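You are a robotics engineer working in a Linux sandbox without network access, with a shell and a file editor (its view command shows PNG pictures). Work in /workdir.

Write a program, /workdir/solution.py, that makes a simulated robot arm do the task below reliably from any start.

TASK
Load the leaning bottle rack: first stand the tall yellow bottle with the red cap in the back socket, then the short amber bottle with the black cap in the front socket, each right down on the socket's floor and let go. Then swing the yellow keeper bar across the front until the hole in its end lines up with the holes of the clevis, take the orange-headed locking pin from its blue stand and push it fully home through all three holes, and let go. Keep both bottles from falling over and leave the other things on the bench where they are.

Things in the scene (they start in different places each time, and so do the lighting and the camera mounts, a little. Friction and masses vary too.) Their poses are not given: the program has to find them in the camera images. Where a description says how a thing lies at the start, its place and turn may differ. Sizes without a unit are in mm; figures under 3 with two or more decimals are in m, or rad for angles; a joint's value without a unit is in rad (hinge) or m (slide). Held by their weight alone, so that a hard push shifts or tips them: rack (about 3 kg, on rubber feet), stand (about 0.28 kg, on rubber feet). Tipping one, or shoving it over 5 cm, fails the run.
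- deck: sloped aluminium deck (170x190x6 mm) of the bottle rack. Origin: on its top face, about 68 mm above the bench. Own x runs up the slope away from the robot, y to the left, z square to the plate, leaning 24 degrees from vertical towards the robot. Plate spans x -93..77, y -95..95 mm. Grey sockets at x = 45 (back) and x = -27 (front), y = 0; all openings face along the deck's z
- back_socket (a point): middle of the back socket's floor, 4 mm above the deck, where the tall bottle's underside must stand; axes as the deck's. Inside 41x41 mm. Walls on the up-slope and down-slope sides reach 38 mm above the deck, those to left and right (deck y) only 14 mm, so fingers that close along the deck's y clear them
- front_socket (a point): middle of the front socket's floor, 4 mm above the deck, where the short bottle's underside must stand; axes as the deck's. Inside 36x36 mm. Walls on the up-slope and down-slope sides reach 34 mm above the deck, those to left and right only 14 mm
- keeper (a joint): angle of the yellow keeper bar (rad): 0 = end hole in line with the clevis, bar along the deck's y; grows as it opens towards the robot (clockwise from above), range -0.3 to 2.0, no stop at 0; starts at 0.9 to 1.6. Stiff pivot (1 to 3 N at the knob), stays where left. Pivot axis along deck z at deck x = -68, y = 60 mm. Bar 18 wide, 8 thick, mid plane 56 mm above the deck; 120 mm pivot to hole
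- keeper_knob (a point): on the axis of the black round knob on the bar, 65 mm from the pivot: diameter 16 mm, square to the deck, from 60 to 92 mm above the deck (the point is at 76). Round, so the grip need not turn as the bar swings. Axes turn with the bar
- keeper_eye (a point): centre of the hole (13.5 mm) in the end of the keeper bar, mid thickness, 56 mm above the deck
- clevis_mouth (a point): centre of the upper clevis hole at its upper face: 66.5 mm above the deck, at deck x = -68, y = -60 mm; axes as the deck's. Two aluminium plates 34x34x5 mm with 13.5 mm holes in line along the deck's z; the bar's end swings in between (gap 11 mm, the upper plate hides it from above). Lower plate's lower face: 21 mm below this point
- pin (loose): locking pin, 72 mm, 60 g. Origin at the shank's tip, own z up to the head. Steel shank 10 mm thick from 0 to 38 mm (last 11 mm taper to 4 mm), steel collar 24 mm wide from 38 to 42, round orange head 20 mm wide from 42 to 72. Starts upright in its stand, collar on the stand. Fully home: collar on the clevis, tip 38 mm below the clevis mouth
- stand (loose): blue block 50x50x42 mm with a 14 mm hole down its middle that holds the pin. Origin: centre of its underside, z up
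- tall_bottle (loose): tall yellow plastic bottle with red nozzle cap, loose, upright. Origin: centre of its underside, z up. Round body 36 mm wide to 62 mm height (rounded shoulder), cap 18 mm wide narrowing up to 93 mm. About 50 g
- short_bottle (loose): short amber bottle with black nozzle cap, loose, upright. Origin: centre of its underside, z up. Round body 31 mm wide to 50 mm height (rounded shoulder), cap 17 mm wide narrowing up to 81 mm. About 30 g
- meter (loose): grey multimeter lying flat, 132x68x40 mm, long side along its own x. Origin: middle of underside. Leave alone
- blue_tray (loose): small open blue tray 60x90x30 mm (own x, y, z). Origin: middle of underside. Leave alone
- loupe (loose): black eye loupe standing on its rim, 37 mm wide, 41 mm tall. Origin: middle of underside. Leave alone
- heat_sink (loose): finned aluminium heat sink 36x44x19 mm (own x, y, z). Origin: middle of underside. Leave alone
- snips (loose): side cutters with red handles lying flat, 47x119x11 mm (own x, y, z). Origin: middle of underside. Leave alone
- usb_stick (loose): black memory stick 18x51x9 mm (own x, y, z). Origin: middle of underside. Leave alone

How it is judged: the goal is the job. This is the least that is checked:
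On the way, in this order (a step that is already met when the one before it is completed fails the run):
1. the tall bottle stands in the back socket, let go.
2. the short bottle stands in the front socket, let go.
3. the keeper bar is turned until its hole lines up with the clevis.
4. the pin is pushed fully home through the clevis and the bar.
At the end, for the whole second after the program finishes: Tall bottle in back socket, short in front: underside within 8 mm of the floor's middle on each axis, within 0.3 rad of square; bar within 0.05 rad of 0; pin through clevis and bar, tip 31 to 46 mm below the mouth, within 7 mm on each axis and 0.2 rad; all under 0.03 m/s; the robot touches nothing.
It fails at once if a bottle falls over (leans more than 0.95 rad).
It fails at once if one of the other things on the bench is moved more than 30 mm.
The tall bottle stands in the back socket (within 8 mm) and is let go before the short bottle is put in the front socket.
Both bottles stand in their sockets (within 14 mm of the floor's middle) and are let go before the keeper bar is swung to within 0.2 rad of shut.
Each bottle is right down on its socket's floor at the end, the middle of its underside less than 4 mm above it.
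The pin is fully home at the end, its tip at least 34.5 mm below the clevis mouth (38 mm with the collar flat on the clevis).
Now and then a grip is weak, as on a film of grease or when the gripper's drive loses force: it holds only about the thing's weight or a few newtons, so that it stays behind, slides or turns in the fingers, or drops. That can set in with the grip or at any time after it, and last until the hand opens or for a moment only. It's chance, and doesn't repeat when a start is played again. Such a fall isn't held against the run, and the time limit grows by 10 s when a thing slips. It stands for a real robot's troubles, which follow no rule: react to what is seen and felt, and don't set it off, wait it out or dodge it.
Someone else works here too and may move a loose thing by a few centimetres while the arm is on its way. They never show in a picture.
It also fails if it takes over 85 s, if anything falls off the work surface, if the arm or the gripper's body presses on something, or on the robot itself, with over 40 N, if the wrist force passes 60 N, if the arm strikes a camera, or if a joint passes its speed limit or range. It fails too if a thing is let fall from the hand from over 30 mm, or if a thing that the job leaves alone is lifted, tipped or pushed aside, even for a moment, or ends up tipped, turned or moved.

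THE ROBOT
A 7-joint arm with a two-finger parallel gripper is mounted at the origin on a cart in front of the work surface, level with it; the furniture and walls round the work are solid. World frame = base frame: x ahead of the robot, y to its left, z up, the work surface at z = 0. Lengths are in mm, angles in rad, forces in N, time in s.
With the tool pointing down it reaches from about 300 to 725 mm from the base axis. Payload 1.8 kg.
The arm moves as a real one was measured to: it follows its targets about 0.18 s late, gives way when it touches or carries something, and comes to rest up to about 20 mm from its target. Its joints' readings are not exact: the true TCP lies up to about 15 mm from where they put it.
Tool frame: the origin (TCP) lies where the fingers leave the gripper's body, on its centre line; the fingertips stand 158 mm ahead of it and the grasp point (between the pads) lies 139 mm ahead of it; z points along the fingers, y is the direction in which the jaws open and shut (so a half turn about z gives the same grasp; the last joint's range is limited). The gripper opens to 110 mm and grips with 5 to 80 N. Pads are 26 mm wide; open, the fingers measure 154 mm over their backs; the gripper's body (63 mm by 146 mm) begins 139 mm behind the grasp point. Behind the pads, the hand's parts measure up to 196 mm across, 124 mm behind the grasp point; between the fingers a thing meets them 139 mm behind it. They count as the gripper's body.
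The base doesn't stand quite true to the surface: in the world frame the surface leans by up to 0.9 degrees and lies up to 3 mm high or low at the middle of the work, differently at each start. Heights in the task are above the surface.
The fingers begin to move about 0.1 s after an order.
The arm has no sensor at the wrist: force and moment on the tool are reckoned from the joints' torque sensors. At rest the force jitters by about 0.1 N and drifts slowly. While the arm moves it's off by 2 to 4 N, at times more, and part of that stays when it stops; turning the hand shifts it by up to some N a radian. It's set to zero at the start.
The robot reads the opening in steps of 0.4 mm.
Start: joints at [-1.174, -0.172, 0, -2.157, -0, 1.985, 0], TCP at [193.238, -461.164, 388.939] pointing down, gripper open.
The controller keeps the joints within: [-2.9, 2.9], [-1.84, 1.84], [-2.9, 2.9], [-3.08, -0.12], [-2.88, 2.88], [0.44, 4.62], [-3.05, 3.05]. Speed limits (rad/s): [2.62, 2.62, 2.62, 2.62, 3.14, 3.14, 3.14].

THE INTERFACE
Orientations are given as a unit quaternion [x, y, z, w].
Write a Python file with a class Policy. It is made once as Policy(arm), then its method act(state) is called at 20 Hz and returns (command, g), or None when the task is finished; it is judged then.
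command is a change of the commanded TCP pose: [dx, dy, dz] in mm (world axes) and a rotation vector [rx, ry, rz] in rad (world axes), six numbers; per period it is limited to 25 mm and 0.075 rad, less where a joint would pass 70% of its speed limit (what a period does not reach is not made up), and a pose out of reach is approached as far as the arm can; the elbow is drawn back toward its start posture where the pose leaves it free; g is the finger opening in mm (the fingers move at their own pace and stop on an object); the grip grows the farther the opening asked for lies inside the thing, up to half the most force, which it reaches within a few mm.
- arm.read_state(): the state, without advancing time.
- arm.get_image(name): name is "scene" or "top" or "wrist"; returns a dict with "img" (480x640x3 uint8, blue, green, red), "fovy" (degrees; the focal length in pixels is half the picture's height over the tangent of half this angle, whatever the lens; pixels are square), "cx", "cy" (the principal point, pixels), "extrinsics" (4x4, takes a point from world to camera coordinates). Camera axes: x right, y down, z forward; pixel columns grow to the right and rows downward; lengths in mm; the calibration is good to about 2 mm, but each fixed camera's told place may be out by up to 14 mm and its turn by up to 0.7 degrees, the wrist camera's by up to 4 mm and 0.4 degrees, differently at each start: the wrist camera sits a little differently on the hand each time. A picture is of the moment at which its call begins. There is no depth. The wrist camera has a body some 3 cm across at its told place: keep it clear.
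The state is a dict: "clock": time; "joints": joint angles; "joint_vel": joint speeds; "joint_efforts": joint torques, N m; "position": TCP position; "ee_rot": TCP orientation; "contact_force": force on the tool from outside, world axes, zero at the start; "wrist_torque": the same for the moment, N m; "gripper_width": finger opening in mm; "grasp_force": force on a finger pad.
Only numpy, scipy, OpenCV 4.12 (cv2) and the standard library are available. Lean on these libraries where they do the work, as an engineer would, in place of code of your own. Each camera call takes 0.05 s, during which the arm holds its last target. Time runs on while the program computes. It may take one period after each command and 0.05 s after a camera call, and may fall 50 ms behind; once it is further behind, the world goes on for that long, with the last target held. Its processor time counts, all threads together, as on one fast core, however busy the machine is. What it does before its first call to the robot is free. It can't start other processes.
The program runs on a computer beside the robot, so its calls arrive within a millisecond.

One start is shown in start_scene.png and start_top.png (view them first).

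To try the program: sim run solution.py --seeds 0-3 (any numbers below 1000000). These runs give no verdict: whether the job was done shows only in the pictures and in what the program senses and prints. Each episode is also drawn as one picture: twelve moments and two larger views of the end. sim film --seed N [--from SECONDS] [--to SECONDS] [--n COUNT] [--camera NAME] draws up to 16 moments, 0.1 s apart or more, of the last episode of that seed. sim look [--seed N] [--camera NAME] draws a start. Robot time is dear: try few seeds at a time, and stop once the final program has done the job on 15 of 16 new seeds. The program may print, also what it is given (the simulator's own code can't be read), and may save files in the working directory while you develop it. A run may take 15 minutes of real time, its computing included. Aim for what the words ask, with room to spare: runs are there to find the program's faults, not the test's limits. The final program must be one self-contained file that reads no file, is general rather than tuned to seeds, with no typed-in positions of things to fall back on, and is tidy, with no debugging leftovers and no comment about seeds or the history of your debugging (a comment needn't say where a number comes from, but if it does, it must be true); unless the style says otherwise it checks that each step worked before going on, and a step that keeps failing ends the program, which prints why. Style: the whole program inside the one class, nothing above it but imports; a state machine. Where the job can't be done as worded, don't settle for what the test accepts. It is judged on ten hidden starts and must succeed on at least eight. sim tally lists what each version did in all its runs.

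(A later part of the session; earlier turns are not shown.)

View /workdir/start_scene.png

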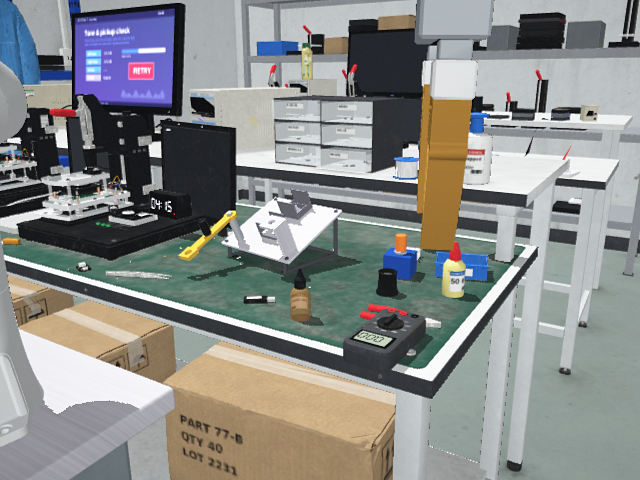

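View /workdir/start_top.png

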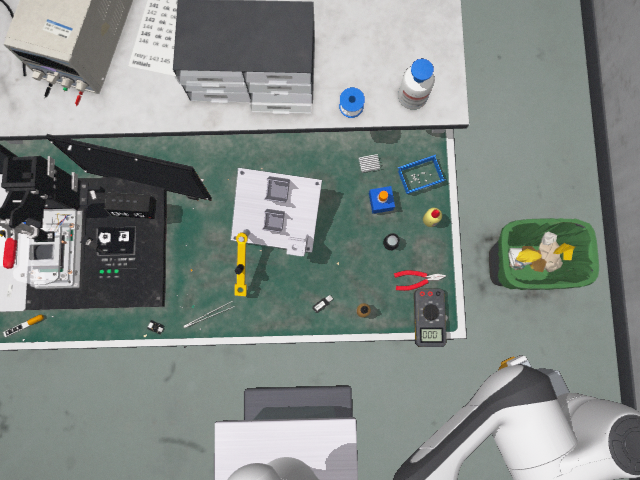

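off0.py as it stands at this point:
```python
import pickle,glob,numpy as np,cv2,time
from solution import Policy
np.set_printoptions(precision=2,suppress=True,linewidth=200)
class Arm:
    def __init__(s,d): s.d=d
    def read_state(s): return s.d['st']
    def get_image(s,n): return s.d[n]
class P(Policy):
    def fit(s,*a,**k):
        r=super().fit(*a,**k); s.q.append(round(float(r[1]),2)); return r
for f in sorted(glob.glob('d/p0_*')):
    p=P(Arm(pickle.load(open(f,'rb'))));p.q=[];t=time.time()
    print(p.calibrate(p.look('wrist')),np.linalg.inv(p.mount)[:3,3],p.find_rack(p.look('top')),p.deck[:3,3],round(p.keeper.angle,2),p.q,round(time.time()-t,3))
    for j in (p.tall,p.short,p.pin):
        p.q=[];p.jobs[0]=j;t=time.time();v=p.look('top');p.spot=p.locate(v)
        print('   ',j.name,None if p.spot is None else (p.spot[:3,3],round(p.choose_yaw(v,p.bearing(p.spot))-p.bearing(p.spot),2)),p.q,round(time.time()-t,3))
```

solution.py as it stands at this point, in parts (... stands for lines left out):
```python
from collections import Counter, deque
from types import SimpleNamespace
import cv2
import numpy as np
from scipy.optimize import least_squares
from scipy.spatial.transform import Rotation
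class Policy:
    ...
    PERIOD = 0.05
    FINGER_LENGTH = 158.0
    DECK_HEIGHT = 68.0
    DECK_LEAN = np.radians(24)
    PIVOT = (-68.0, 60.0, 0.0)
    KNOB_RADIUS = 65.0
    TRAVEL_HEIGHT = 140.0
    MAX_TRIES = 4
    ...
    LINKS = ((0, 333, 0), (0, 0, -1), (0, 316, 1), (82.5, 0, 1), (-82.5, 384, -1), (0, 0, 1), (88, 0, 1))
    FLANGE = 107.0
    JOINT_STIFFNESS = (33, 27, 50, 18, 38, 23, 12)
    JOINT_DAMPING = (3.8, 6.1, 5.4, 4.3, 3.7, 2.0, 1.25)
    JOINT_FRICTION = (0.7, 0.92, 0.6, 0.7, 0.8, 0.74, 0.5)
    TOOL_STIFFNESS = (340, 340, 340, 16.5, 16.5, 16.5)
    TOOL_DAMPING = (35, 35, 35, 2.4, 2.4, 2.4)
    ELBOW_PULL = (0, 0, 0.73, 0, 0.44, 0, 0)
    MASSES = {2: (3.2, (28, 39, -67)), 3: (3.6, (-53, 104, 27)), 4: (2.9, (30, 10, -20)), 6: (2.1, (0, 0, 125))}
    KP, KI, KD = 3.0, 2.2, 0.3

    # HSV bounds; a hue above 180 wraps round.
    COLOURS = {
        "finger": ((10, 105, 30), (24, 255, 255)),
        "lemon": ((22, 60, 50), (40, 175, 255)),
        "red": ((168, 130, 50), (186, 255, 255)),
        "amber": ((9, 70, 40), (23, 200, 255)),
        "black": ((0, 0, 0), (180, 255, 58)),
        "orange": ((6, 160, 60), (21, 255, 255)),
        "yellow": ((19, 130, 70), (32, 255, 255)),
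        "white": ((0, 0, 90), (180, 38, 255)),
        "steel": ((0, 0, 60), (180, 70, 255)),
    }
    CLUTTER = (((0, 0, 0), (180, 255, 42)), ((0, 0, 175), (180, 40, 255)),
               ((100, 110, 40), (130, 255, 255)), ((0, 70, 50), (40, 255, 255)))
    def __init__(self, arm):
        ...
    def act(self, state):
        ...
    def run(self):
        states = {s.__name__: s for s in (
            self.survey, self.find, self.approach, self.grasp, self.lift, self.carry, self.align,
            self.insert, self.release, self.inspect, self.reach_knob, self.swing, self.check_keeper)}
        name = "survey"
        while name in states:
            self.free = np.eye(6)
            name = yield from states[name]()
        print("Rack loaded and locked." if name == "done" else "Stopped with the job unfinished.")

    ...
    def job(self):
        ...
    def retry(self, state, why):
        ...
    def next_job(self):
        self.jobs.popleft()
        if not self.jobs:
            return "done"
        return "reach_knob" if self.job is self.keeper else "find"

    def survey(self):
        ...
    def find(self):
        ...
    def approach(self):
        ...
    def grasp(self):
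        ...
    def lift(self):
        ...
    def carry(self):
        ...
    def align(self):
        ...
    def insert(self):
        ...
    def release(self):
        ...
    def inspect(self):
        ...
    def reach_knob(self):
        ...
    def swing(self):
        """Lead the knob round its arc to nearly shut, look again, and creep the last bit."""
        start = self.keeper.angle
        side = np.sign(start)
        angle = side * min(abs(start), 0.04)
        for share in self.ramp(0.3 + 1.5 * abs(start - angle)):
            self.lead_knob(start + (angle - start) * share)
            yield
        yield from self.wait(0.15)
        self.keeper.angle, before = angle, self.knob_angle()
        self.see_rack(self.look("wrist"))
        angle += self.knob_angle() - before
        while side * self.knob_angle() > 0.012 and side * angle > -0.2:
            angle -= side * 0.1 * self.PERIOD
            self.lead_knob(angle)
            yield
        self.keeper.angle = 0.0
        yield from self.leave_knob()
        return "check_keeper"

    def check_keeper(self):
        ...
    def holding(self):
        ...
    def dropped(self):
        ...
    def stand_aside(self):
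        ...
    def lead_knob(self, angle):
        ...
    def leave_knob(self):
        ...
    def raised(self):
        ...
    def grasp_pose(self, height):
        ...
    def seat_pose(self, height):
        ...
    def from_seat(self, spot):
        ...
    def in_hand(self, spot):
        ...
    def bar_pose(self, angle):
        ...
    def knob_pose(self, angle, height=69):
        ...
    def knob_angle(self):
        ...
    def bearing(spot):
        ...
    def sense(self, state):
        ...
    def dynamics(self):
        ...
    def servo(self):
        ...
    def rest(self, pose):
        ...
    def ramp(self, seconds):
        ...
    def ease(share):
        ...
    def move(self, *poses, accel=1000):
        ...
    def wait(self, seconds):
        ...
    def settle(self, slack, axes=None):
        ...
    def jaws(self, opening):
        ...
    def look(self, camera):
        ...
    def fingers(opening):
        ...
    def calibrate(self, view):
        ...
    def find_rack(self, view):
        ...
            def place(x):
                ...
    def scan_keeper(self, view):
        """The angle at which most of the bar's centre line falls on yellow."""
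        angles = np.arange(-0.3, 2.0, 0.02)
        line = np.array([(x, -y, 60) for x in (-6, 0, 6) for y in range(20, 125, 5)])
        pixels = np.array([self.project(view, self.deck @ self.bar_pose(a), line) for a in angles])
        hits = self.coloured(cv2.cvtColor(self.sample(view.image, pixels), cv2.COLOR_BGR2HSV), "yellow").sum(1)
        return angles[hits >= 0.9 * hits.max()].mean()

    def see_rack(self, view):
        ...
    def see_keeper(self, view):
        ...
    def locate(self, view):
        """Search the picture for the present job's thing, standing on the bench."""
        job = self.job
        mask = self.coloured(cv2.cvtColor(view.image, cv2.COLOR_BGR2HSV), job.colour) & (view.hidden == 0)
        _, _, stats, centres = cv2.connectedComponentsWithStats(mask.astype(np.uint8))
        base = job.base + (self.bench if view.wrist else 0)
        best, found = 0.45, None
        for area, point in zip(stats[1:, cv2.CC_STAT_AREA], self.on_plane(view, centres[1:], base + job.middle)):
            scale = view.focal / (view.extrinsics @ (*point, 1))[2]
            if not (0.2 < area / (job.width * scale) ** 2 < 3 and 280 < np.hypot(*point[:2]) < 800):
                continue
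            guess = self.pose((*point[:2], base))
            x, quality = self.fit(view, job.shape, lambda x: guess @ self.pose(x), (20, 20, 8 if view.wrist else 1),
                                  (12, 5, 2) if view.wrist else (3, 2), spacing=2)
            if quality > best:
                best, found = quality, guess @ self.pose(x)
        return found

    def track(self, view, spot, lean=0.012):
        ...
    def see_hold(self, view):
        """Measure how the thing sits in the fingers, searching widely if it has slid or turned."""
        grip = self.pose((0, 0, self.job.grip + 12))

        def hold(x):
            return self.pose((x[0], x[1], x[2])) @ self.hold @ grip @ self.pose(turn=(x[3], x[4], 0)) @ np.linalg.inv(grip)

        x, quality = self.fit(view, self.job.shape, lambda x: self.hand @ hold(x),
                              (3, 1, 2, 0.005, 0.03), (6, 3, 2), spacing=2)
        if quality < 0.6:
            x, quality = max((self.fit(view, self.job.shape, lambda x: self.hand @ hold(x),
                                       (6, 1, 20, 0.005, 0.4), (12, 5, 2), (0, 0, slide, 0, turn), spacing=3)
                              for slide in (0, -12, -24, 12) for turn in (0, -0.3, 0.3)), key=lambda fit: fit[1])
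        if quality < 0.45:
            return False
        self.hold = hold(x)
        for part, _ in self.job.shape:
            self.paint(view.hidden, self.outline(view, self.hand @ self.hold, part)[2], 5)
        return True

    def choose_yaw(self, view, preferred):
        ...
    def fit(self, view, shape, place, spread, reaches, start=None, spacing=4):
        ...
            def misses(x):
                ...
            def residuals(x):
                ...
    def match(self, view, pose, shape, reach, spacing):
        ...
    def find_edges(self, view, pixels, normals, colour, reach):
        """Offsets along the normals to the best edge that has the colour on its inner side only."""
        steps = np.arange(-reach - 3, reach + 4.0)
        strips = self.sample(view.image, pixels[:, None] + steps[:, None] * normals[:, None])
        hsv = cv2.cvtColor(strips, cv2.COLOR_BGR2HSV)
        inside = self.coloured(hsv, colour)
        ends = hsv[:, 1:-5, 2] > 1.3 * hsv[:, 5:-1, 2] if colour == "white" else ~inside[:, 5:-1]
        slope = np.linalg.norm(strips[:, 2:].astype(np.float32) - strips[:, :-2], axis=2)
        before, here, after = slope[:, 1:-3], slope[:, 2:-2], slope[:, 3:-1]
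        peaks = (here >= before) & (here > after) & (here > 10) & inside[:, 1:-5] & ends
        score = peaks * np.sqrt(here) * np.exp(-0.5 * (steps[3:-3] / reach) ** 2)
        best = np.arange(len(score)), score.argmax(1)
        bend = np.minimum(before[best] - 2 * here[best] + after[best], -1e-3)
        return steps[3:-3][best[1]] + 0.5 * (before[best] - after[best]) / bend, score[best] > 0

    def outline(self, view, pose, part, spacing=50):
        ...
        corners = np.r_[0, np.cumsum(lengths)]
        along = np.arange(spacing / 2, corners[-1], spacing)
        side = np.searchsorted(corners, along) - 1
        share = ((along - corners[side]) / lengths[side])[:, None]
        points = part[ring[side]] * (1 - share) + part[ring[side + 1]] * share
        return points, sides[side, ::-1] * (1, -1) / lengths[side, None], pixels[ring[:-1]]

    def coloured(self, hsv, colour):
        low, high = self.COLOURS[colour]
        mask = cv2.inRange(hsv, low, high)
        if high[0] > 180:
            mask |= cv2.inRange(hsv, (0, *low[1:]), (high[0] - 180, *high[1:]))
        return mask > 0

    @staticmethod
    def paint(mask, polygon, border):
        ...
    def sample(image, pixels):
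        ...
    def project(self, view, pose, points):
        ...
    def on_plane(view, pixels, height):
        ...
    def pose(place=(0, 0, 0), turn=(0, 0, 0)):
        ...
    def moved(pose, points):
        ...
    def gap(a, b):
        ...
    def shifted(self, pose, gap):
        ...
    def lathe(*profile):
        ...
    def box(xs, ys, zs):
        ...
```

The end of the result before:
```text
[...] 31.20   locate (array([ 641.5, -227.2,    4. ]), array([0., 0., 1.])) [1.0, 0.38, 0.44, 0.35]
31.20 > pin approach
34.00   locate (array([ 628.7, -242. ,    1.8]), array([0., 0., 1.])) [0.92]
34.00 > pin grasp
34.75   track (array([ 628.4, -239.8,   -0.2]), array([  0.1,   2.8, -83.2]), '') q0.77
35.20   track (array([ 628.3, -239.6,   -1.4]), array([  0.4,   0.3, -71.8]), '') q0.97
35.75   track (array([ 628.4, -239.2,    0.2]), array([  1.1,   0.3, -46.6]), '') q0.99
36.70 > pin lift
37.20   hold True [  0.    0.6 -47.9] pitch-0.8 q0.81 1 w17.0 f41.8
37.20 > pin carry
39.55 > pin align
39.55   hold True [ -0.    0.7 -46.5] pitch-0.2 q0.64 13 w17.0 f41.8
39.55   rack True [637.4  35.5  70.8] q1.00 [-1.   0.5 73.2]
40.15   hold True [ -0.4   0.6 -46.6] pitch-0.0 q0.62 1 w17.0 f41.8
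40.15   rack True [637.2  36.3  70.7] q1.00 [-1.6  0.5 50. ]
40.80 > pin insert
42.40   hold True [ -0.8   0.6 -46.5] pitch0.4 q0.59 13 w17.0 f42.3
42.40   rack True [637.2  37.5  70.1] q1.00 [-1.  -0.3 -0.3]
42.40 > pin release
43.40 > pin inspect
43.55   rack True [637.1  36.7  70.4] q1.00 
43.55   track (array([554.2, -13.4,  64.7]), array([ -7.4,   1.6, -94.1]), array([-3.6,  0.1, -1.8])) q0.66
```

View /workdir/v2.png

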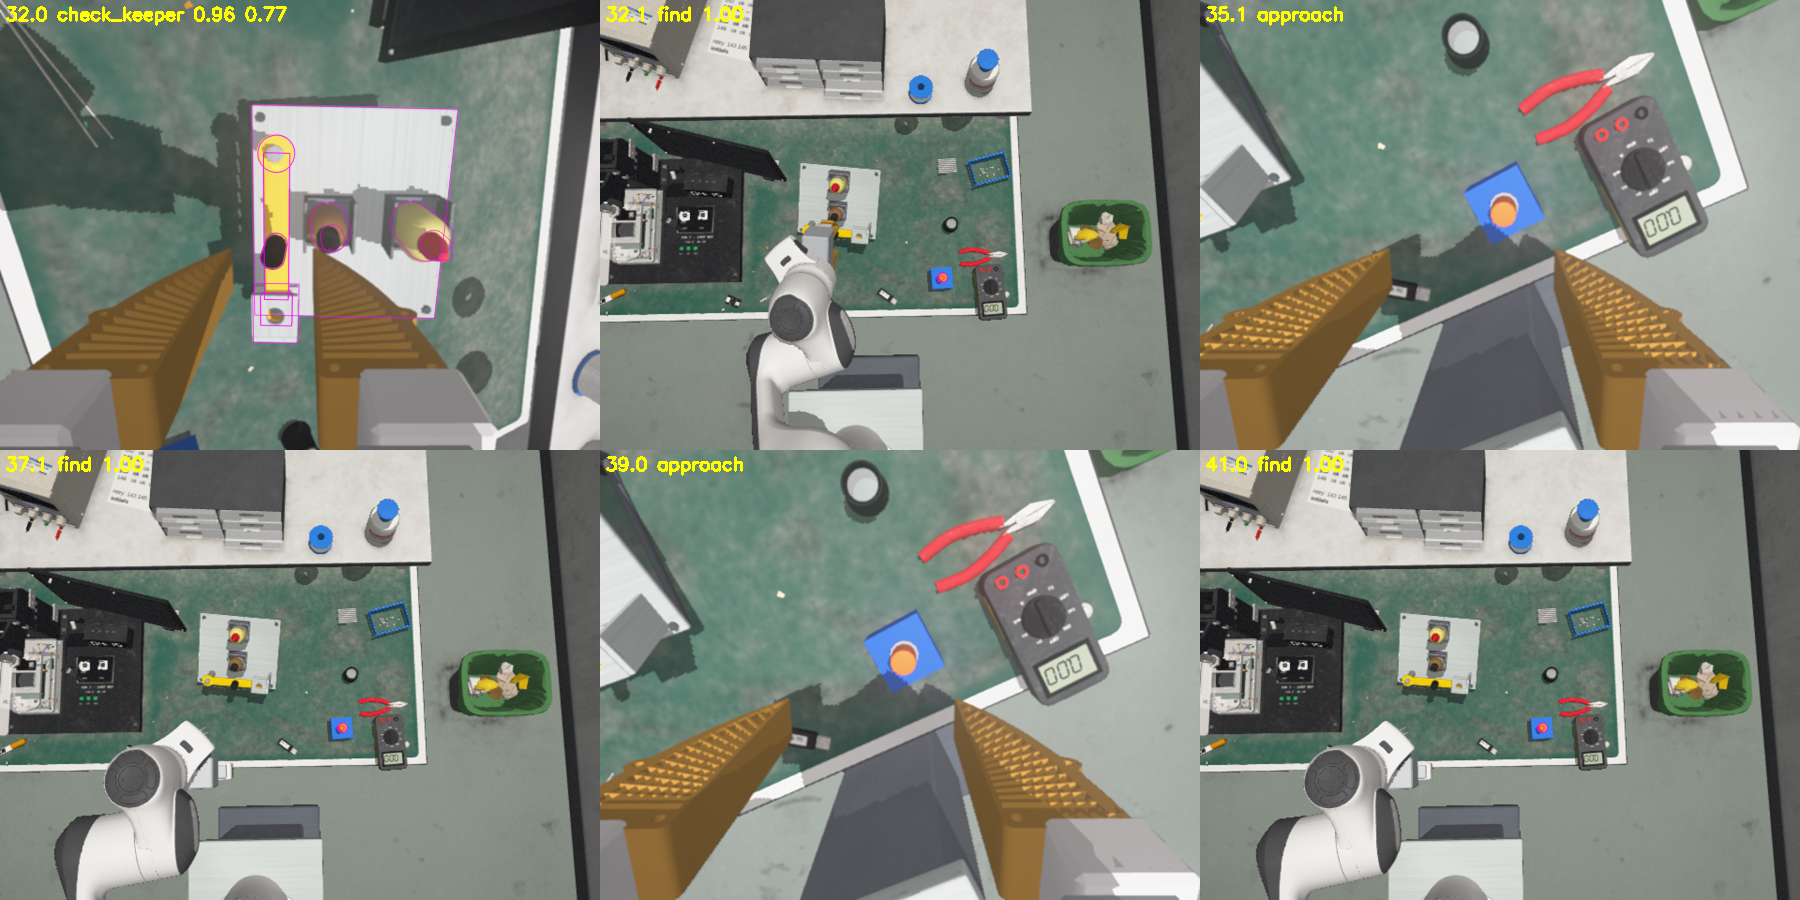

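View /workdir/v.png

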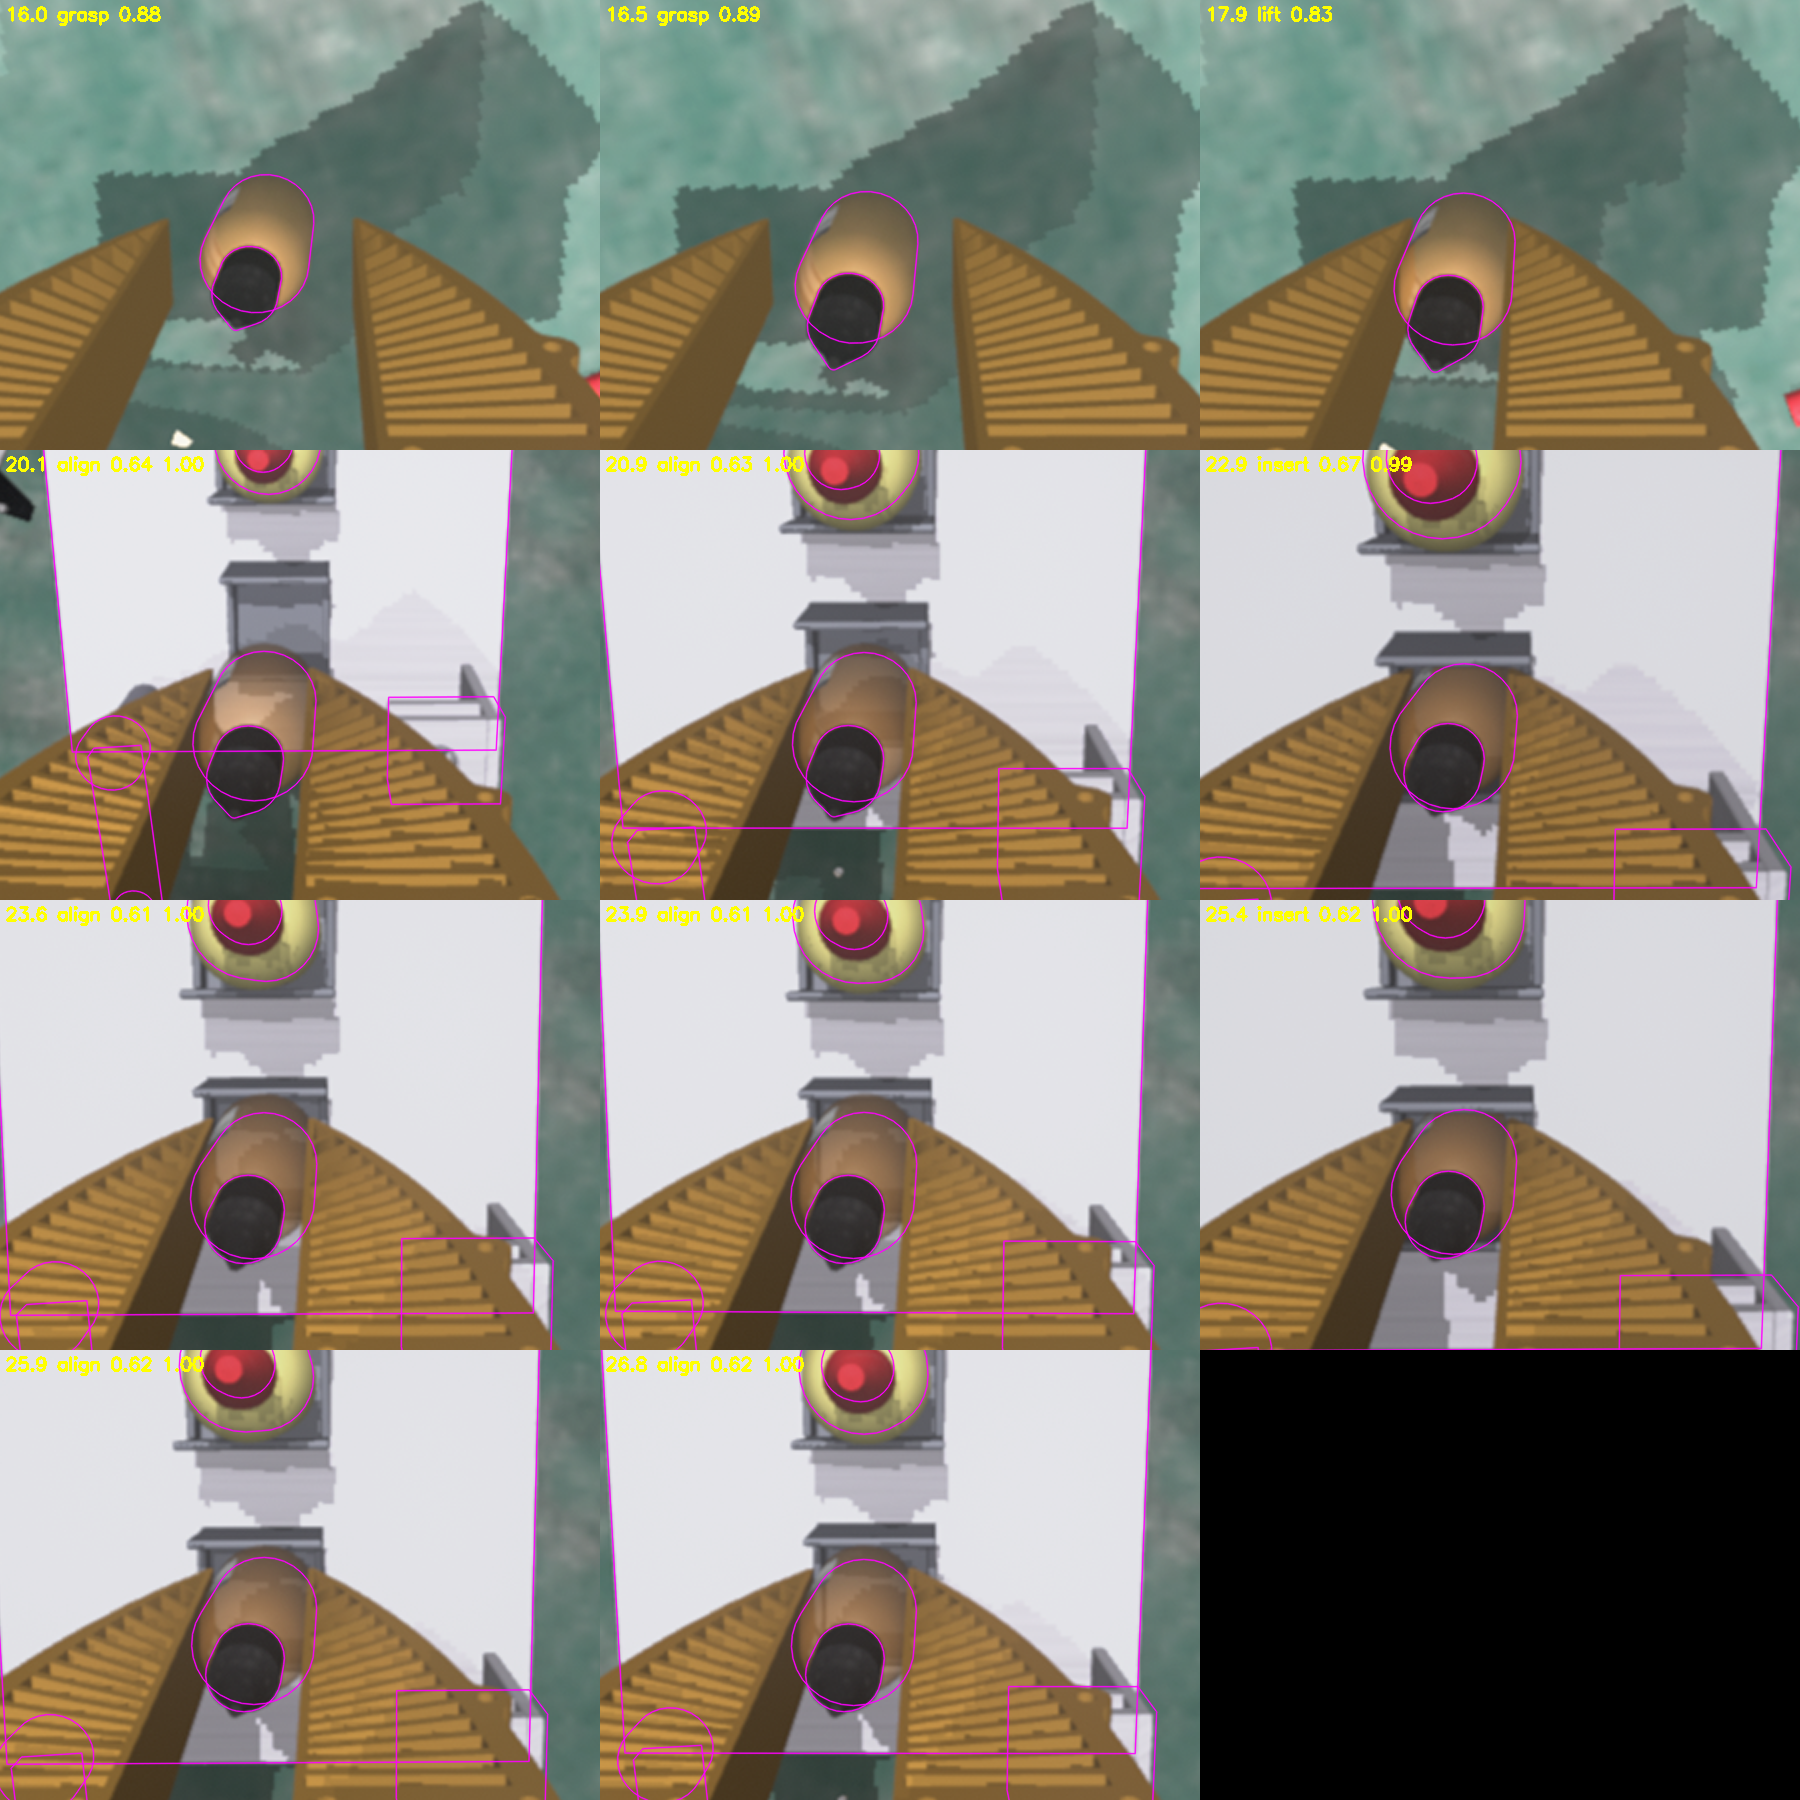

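```bash
cd /workdir; python3 - <<'E'
s=open('solution.py').read()
def rep(a,b):
    global s
    assert a in s,a
    s=s.replace(a,b)
a=s.index('    # HSV bounds');b=s.index('    CLUTTER')
s=s[:a]+'''    # Each colour: loose HSV bounds (a hue above 180 wraps round), and weights on the logarithms
    # of blue, green and red for a contrast that falls by at least 1 across its outline.
    COLOURS = {
        "finger": ((10, 95, 30), (24, 255, 255), (-4, 0, 4)),
        "lemon": ((21, 45, 50), (42, 190, 255), (-8, 8, 0)),
        "red": ((166, 100, 50), (187, 255, 255), (0, -4, 4)),
        "amber": ((4, 25, 40), (32, 200, 255), (-12, 0, 12)),
        "black": ((0, 0, 0), (180, 255, 72), (-2, -2, -2)),
        "orange": ((5, 120, 60), (21, 255, 255), (0, -7, 7)),
        "yellow": ((19, 100, 70), (33, 255, 255), (-4, 4, 0)),
        "white": ((0, 0, 90), (180, 38, 255), (1.4, 1.4, 1.4)),
        "steel": ((0, 0, 60), (180, 80, 255), (-4, 0, 4)),
    }
'''+s[b:]
rep('''        hsv = cv2.cvtColor(strips, cv2.COLOR_BGR2HSV)
        inside = self.coloured(hsv, colour)
        ends = hsv[:, 1:-5, 2] > 1.3 * hsv[:, 5:-1, 2] if colour == "white" else ~inside[:, 5:-1]
''','''        inside = self.coloured(strips, colour)[:, 1:-5]
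        tone = np.log(strips + 8.0) @ self.COLOURS[colour][2]
        contrast = tone[:, 1:-5] - tone[:, 5:-1]
''')
rep('& (here > 10) & inside[:, 1:-5] & ends','& (here > 8) & inside & (contrast > 1)')
rep('score = peaks * np.sqrt(here) *','score = peaks * np.sqrt(np.clip(contrast, 0, 5) * np.sqrt(here)) *')
rep('''    def coloured(self, hsv, colour):
        low, high = self.COLOURS[colour]
''','''    def coloured(self, image, colour):
        hsv = cv2.cvtColor(image, cv2.COLOR_BGR2HSV)
        low, high, _ = self.COLOURS[colour]
''')
rep('self.coloured(cv2.cvtColor(self.sample(view.image, pixels), cv2.COLOR_BGR2HSV), "yellow")','self.coloured(self.sample(view.image, pixels), "yellow")')
rep('''mask = self.coloured(cv2.cvtColor(view.image, cv2.COLOR_BGR2HSV), job.colour) & (view.hidden == 0)
''','''mask = self.coloured(view.image, job.colour) & (view.hidden == 0)
        mask &= cv2.cvtColor(view.image, cv2.COLOR_BGR2HSV)[..., 1] > 60
''')
a=s.index('        x, quality = self.fit(view, self.job.shape, lambda x: self.hand @ hold(x),\n                              (3, 1, 2');b=s.index('        if quality < 0.45:\n            return False\n        self.hold')
s=s[:a]+'''        def fit(spread, reaches, start=None):
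            return self.fit(view, self.job.shape, lambda x: self.hand @ hold(x), spread, reaches, start, spacing=2)

        x, quality = fit((0.5, 0.5, 0.15, 0.001, 0.001), (3, 2))
        loose = (6, 1, 15, 0.005, 0.3)
        fits = [fit(loose, (8, 4, 2))]
        if max(quality, fits[0][1]) < 0.55:
            fits += [fit(loose, (12, 5, 2), (0, 0, slide, 0, turn))
                     for slide in (0, -12, -24, 12) for turn in (0, -0.3, 0.3)]
        slipped = max(fits, key=lambda result: result[1])
        if slipped[1] > quality + 0.15:
            x, quality = slipped
'''+s[b:]
open('solution.py','w').write(s)
E
cat > replay.py <<'E'
import sys,glob,pickle,numpy as np,cv2,time
from solution import Policy
np.set_printoptions(precision=1,suppress=True,linewidth=200,sign=' ',floatmode='fixed')
class P(Policy):
    def fit(s,view,shape,place,*a,**k):
        x,q=super().fit(view,shape,place,*a,**k); view.fits.append((shape,place(x),q)); return x,q
what=sys.argv[1];jobs=sys.argv[2] if len(sys.argv)>2 else ''
for f in (sorted(glob.glob('d/r*.pkl')) if len(sys.argv)<4 else [f'd/r{t}.pkl' for t in sys.argv[3:]]):
    views,log,lines=pickle.load(open(f,'rb'));p=P(None);J={j.name:j for j in p.jobs};hold=None
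    for v in views:
        if jobs not in v.job: continue
        old=v.fits;v.fits=[];v.hidden=v.hidden0.copy();p.jobs[0]=J[v.job];p.hand=v.hand;p.state=v.st;r=v.pre;p.deck,p.spot,p.bench,p.keeper.angle=r['deck'],r['spot'],r['bench'],r['angle'];p.loaded=[J[n] for n in r['loaded']]
        o=None;t=time.time()
        if what=='locate' and v.cur in('find','approach'):
            T=p.locate(v);o=None if T is None else T[:3,3];o=str(o)
        if what=='track' and v.cur=='grasp':
            T=p.track(v,p.pose(p.spot[:3,3]));o=str(None if T is None else (T[:3,3],np.degrees(T[:2,2])))
        if what=='inspect' and v.cur=='inspect':
            p.see_rack(v);T=p.track(v,p.deck@p.pose(p.job.seat),lean=.06);o=str(None if T is None else (p.from_seat(T),np.degrees(np.linalg.solve(p.deck,T)[:2,2])))
        if what=='hold' and v.cur in('lift','align','insert'):
            if v.cur=='lift': p.hold=r['hold']
            ok=p.see_hold(v);fr=np.linalg.solve(p.hand,v.fits[1][1]);o=f'{ok} {p.hold[:3,3]} {np.degrees(p.hold[0,2]):.1f} free {fr[:3,3]} {np.degrees(fr[0,2]):.1f}'
        if what=='rack' and v.cur in('align','insert','inspect','reach_knob','swing','check_keeper'):
            p.hold=r['hold'];ok=p.see_rack(v);o=f'{ok} {p.deck[:3,3]}'
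            if v.cur in('reach_knob','check_keeper'): o+=f' {p.see_keeper(v)} {p.keeper.angle:.3f}'
        if o: print(f[3:7],'%.1f'%v.t,v.job[:5],v.cur[:6],o,[round(float(x[2]),2) for x in v.fits][:8],'%dms'%((time.time()-t)*1e3))
E
python3 replay.py locate; python3 replay.py hold; python3 off0.py | head -8
```

```text
0236 0.2 tall  find [ 552.5 -333.3   -0.1] [0.86] 7ms
0236 2.4 tall  approa [ 538.8 -314.6    3.4] [0.78] 8ms
0236 12.9 short find [ 412.9 -160.3   -0.0] [0.35, 0.94, 0.0] 9ms
0236 14.8 short approa [ 414.5 -158.2   -3.3] [0.08, 0.9, 0.06] 20ms
0236 31.2 pin find [ 658.4 -224.7    4.0] [1.0, 0.25, 0.0, 0.28, 0.35] 16ms
0236 34.2 pin approa [ 657.7 -226.2    7.0] [1.0] 6ms
0511 0.2 tall  find [ 599.8 -237.3   -0.1] [0.68] 5ms
0511 2.8 tall  approa [ 595.2 -249.1    6.0] [0.93] 6ms
0511 12.9 short find [ 603.7 -330.5    0.0] [0.0, 0.97, 0.21] 8ms
0511 15.0 short approa [ 596.4 -340.7   -0.0] [0.78] 6ms
0511 40.5 pin find [ 437.2 -199.8    4.0] [0.0, 0.38, 0.0, 0.5, 0.47, 1.0, 0.3] 23ms
0511 42.1 pin approa [ 431.5 -209.8    5.6] [1.0] 6ms
1244 0.2 tall  find [ 492.3 -132.4   -0.1] [0.75] 5ms
1244 2.9 tall  approa [ 500.1 -155.2    0.6] [0.95, 0.0] 10ms
1244 12.8 short find [ 580.9 -296.5   -0.0] [0.94, 0.0, 0.0] 5ms
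1244 14.9 short approa [ 566.1 -312.6   -6.6] [0.17, 0.88, 0.12] 17ms
1244 31.2 pin find [ 641.5 -227.2    4.0] [1.0, 0.38, 0.0, 0.0, 0.39, 0.44, 0.4] 19ms
1244 34.0 pin approa [ 628.8 -242.0    2.1] [0.97] 5ms
3673 0.2 tall  find [ 561.8 -299.0   -0.1] [0.63] 5ms
3673 2.6 tall  approa [ 574.8 -316.9    2.0] [0.0, 0.87] 7ms
3673 12.9 short find [ 555.9 -180.3   -0.0] [0.0, 0.9, 0.0] 6ms
3673 14.6 short approa [ 569.7 -195.4    0.0] [0.21, 0.84, 0.44] 16ms
7827 0.2 tall  find [ 576.7 -269.3   -0.1] [0.87] 5ms
7827 2.6 tall  approa [ 588.0 -299.1   -4.9] [0.67] 7ms
7827 13.0 short find [ 615.1 -199.2   -0.0] [0.0, 0.93, 0.0, 0.0, 0.0] 6ms
7827 14.7 short approa [ 626.1 -229.8   -2.8] [0.4, 0.82, 0.0] 13ms
7827 32.1 pin find [ 402.0 -193.5    4.0] [0.0, 0.0, 0.0, 0.33, 0.5, 0.0, 1.0, 0.38] 20ms
7827 35.1 pin approa [ 411.4 -219.7    2.2] [0.97] 6ms
7827 37.1 pin find [ 402.0 -193.5    4.0] [0.0, 0.0, 0.33, 0.33, 1.0, 0.38] 17ms
7827 39.0 pin approa [ 411.6 -219.6    2.5] [0.96] 6ms
7827 41.0 pin find [ 402.0 -193.5    4.0] [0.0, 0.0, 0.0, 0.33, 1.0, 0.38] 16ms
7827 43.0 pin approa [ 411.7 -219.5    2.6] [0.97] 6ms
7827 45.0 pin find [ 402.0 -193.5    4.0] [0.0, 0.0, 0.0, 0.39, 1.0, 0.38] 16ms
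7827 47.0 pin approa [ 411.7 -219.5    2.5] [0.97] 6ms
0236 5.8 tall  lift True [  1.3   0.1 -23.7] -1.5 free [  1.3   0.4 -24.0] -1.7 [0.97, 0.96] 12ms
0236 8.5 tall  align True [  1.2   0.2 -23.8] -1.5 free [  0.7   0.6 -26.0] -1.9 [0.89, 0.89] 10ms
0236 9.3 tall  align True [  1.1   0.3 -23.9] -1.5 free [  0.7   0.6 -26.1] -2.0 [0.93, 0.97] 10ms
0236 11.6 tall  insert True [  1.0   0.4 -24.0] -1.5 free [  0.7   0.6 -25.9] -2.0 [0.65, 0.65] 10ms
0236 18.2 short lift True [  0.2   0.3 -19.2] -1.6 free [ -0.2   0.4 -20.4] -1.7 [0.92, 0.96] 10ms
0236 20.6 short align True [  0.1   0.3 -19.2] -1.6 free [  0.0   0.5 -19.3] -1.5 [0.84, 0.85] 10ms
0236 21.4 short align True [  0.1   0.3 -19.2] -1.6 free [ -0.2   0.4 -19.8] -1.5 [0.83, 0.87] 10ms
0236 23.4 short insert True [  0.0   0.3 -19.3] -1.5 free [ -1.0   0.4 -18.1] -0.0 [0.65, 0.69] 12ms
0236 37.3 pin lift True [  0.7   0.1 -48.4] -0.3 free [  1.5   0.3 -52.5] -2.9 [1.0, 1.0] 10ms
0236 39.5 pin align True [  0.4   0.3 -48.4] -0.3 free [  0.3   0.2 -48.0] -0.1 [0.62, 0.59] 10ms
0236 40.0 pin align True [  0.4   0.3 -48.4] -0.3 free [  0.3   0.3 -48.7] -0.4 [0.62, 0.61] 9ms
0236 41.9 pin insert True [  0.3   0.2 -48.5] -0.3 free [ -0.6   0.3 -48.4] 0.6 [0.62, 0.61] 10ms
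0511 6.1 tall  lift True [  1.2   0.3 -23.1] -1.1 free [  1.1   0.2 -23.5] -1.3 [0.97, 0.95] 12ms
0511 8.4 tall  align True [  1.0   0.2 -23.3] -1.1 free [  0.6   0.2 -24.6] -1.2 [0.93, 0.96] 11ms
0511 9.2 tall  align True [  1.0   0.2 -23.3] -1.1 free [  0.7   0.2 -24.2] -1.2 [0.94, 0.93] 9ms
0511 11.3 tall  insert True [  0.8   0.3 -23.4] -1.0 free [  0.4   0.3 -23.9] -0.9 [0.74, 0.73] 11ms
0511 18.4 short lift True [  1.0   0.4 -18.2] -1.2 free [  0.7   0.3 -19.7] -1.6 [0.9, 0.89] 9ms
0511 21.0 short align True [  0.9   0.4 -18.2] -1.2 free [  0.5   0.3 -19.7] -1.5 [0.91, 0.89] 9ms
0511 21.9 short align True [  0.9   0.4 -18.2] -1.2 free [  0.9   0.3 -18.5] -1.4 [0.89, 0.89] 9ms
0511 23.9 short insert True [  0.8   0.4 -18.2] -1.2 free [  0.3   0.5 -18.6] -0.8 [0.68, 0.7] 9ms
0511 45.2 pin lift True [ -3.2   0.4 -48.8] 1.9 free [ -1.5   0.5 -50.2] -0.6 [0.73, 0.79] 12ms
0511 47.4 pin align True [ -3.4   0.4 -48.7] 1.9 free [ -2.6   0.4 -49.1] 1.0 [0.64, 0.63] 9ms
0511 47.9 pin align True [ -3.4   0.4 -48.7] 1.9 free [ -2.6   0.4 -48.9] 1.0 [0.64, 0.63] 9ms
0511 50.5 pin insert True [ -3.6   0.0 -48.7] 1.9 free [ -6.0   0.6 -50.1] 3.5 [0.49, 0.63] 11ms
1244 6.2 tall  lift True [  0.1   0.3 -24.0] -0.8 free [ -0.1   0.3 -24.6] -1.0 [0.99, 0.99] 11ms
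1244 8.6 tall  align True [ -0.1   0.3 -24.1] -0.8 free [ -0.4   0.3 -25.2] -1.0 [0.96, 0.96] 10ms
1244 9.2 tall  align True [ -0.1   0.3 -24.1] -0.8 free [ -0.2   0.3 -24.6] -0.9 [0.97, 0.97] 9ms
1244 11.4 tall  insert True [ -0.2   0.3 -24.2] -0.8 free [ -0.8   0.5 -24.6] -0.5 [0.74, 0.72] 10ms
1244 18.2 short lift True [  0.2   0.7 -18.3] -0.4 free [  0.4   0.3 -18.3] -0.7 [0.96, 0.99] 10ms
1244 20.9 short align True [  0.2   0.6 -18.2] -0.5 free [  0.1   0.2 -18.9] -0.7 [0.95, 0.98] 9ms
1244 21.7 short align True [  0.2   0.6 -18.2] -0.5 free [  0.2   0.3 -18.6] -0.7 [0.98, 0.98] 9ms
1244 23.9 short insert True [  0.1   0.5 -18.2] -0.5 free [ -0.5   0.6 -18.6] -0.1 [0.65, 0.68] 10ms
1244 37.2 pin lift True [ -1.0   0.6 -48.4] 0.0 free [  0.1   0.5 -47.1] -0.5 [0.81, 0.88] 10ms
1244 39.5 pin align True [ -1.1   0.8 -48.3] 0.0 free [ -0.2   0.9 -46.9] -0.3 [0.55, 0.61] 10ms
1244 40.1 pin align True [ -1.1   0.7 -48.3] 0.0 free [ -0.4   0.7 -47.6] -0.5 [0.62, 0.62] 9ms
1244 42.4 pin insert True [ -1.1   0.8 -48.3] 0.0 free [ -0.8   0.7 -48.2] -0.2 [0.59, 0.55] 9ms
3673 5.9 tall  lift True [  0.6   0.7 -23.2] -0.7 free [  0.8  -0.1 -23.2] -0.8 [0.94, 1.0] 12ms
3673 8.6 tall  align True [  0.5   0.5 -23.1] -0.7 free [  0.7  -0.1 -22.6] -0.6 [0.93, 0.97] 10ms
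3673 9.3 tall  align True [  0.6   0.5 -23.1] -0.7 free [  0.6  -0.0 -23.5] -0.8 [0.91, 0.93] 9ms
3673 11.5 tall  insert True [  0.5   0.5 -23.1] -0.7 free [  0.1   0.1 -22.9] -0.3 [0.65, 0.68] 10ms
3673 17.9 short lift True [  0.4   0.8 -18.6] -0.8 free [  0.4   0.4 -19.1] -1.0 [0.89, 0.93] 10ms
3673 20.1 short align True [  0.5   0.8 -18.6] -0.9 free [  0.6   0.4 -18.2] -0.9 [0.88, 0.9] 9ms
3673 20.9 short align True [  0.5   0.7 -18.5] -0.9 free [  0.8   0.3 -17.1] -0.6 [0.91, 0.93] 9ms
3673 22.9 short insert True [  1.0   0.7 -18.6] -0.8 free [-2.8 -0.1 -8.5] 7.2 [0.6, 0.67] 13ms
3673 23.6 short align True [  0.5   0.6 -18.5] -0.8 free [  0.6   0.3 -17.6] -0.5 [0.86, 0.88] 10ms
3673 23.9 short align True [  0.4   0.6 -18.5] -0.8 free [  0.3   0.2 -17.7] -0.3 [0.81, 0.85] 10ms
3673 25.4 short insert True [ -3.2  -0.1 -10.6] 7.3 free [ -3.2  -0.1 -10.6] 7.3 [0.54, 0.7] 11ms
3673 25.9 short align True [  0.1   0.2 -17.2] 0.6 free [  0.1   0.2 -17.2] 0.6 [0.64, 0.85] 10ms
3673 26.8 short align True [  0.2   0.2 -17.2] 0.5 free [  0.3   0.1 -17.4] 0.3 [0.88, 0.89] 9ms
3673 29.0 short insert True [  1.0   0.3 -17.3] 0.6 free [ -3.0  -0.4 -10.3] 7.5 [0.59, 0.73] 12ms
3673 29.6 short align True [  0.2   0.2 -17.3] 0.6 free [ -0.4   0.1 -17.4] 1.2 [0.84, 0.86] 10ms
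3673 30.4 short align True [  0.2   0.2 -17.3] 0.7 free [ -0.1   0.2 -17.5] 0.9 [0.85, 0.89] 10ms
3673 31.9 short insert True [-3.7 -0.1 -9.9] 8.7 free [-3.7 -0.1 -9.9] 8.7 [0.55, 0.76] 12ms
7827 6.0 tall  lift True [  1.0   0.2 -23.2] -1.1 free [  1.3   0.2 -22.2] -0.9 [0.92, 0.92] 11ms
7827 8.7 tall  align True [  2.4  -0.1 -23.4] -1.2 free [  1.4   0.3 -28.3] -2.4 [0.89, 0.94] 12ms
7827 9.4 tall  align True [  1.3   0.4 -28.7] -2.5 free [  1.3   0.4 -28.7] -2.5 [0.77, 0.92] 10ms
7827 11.6 tall  insert True [  1.2   0.5 -28.7] -2.5 free [  0.7   0.3 -28.1] -1.9 [0.66, 0.66] 9ms
7827 18.1 short lift True [  0.6   0.8 -18.4] -0.6 free [  0.4   0.5 -18.9] -0.7 [0.94, 0.94] 10ms
7827 20.4 short align True [  0.5   0.7 -18.4] -0.6 free [  0.5   0.3 -18.4] -0.6 [0.92, 0.93] 9ms
7827 21.4 short align True [  0.5   0.6 -18.4] -0.6 free [  0.5   0.3 -18.1] -0.5 [0.9, 0.9] 9ms
7827 24.1 short insert True [ -1.1   0.6 -13.9] 0.1 free [ -1.1   0.6 -13.9] 0.1 [0.13, 0.71] 10ms
True [-0.84 -2.37  2.81] True [651.47  -4.43  68.  ] 1.46 [0.98, 0.31, 0.9] 0.027
    tall bottle (array([ 599.7 , -237.13,   -0.08]), np.float64(-0.4)) [0.71] 0.011
    short bottle (array([ 603.75, -330.46,   -0.01]), np.float64(-0.6)) [0.45, 0.97, 0.0, 0.24] 0.019
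    pin (array([ 437.21, -199.83,    4.02]), np.float64(0.0)) [0.41, 0.0, 0.0, 0.37, 1.0, 0.3, 0.33] 0.023
True [ 0.65 -2.96  1.28] True [643.6   45.29  68.  ] 0.9 [0.97, 0.91] 0.022
    tall bottle (array([ 492.34, -132.4 ,   -0.1 ]), np.float64(0.0)) [0.75] 0.011
    short bottle (array([ 580.92, -296.66,   -0.  ]), np.float64(0.8)) [0.94, 0.0, 0.4, 0.0, 0.0] 0.017
    pin (array([ 641.6 , -227.16,    3.99]), np.float64(0.0)) [0.88, 0.44, 0.0, 0.39, 0.0, 0.33, 0.0] 0.018
```

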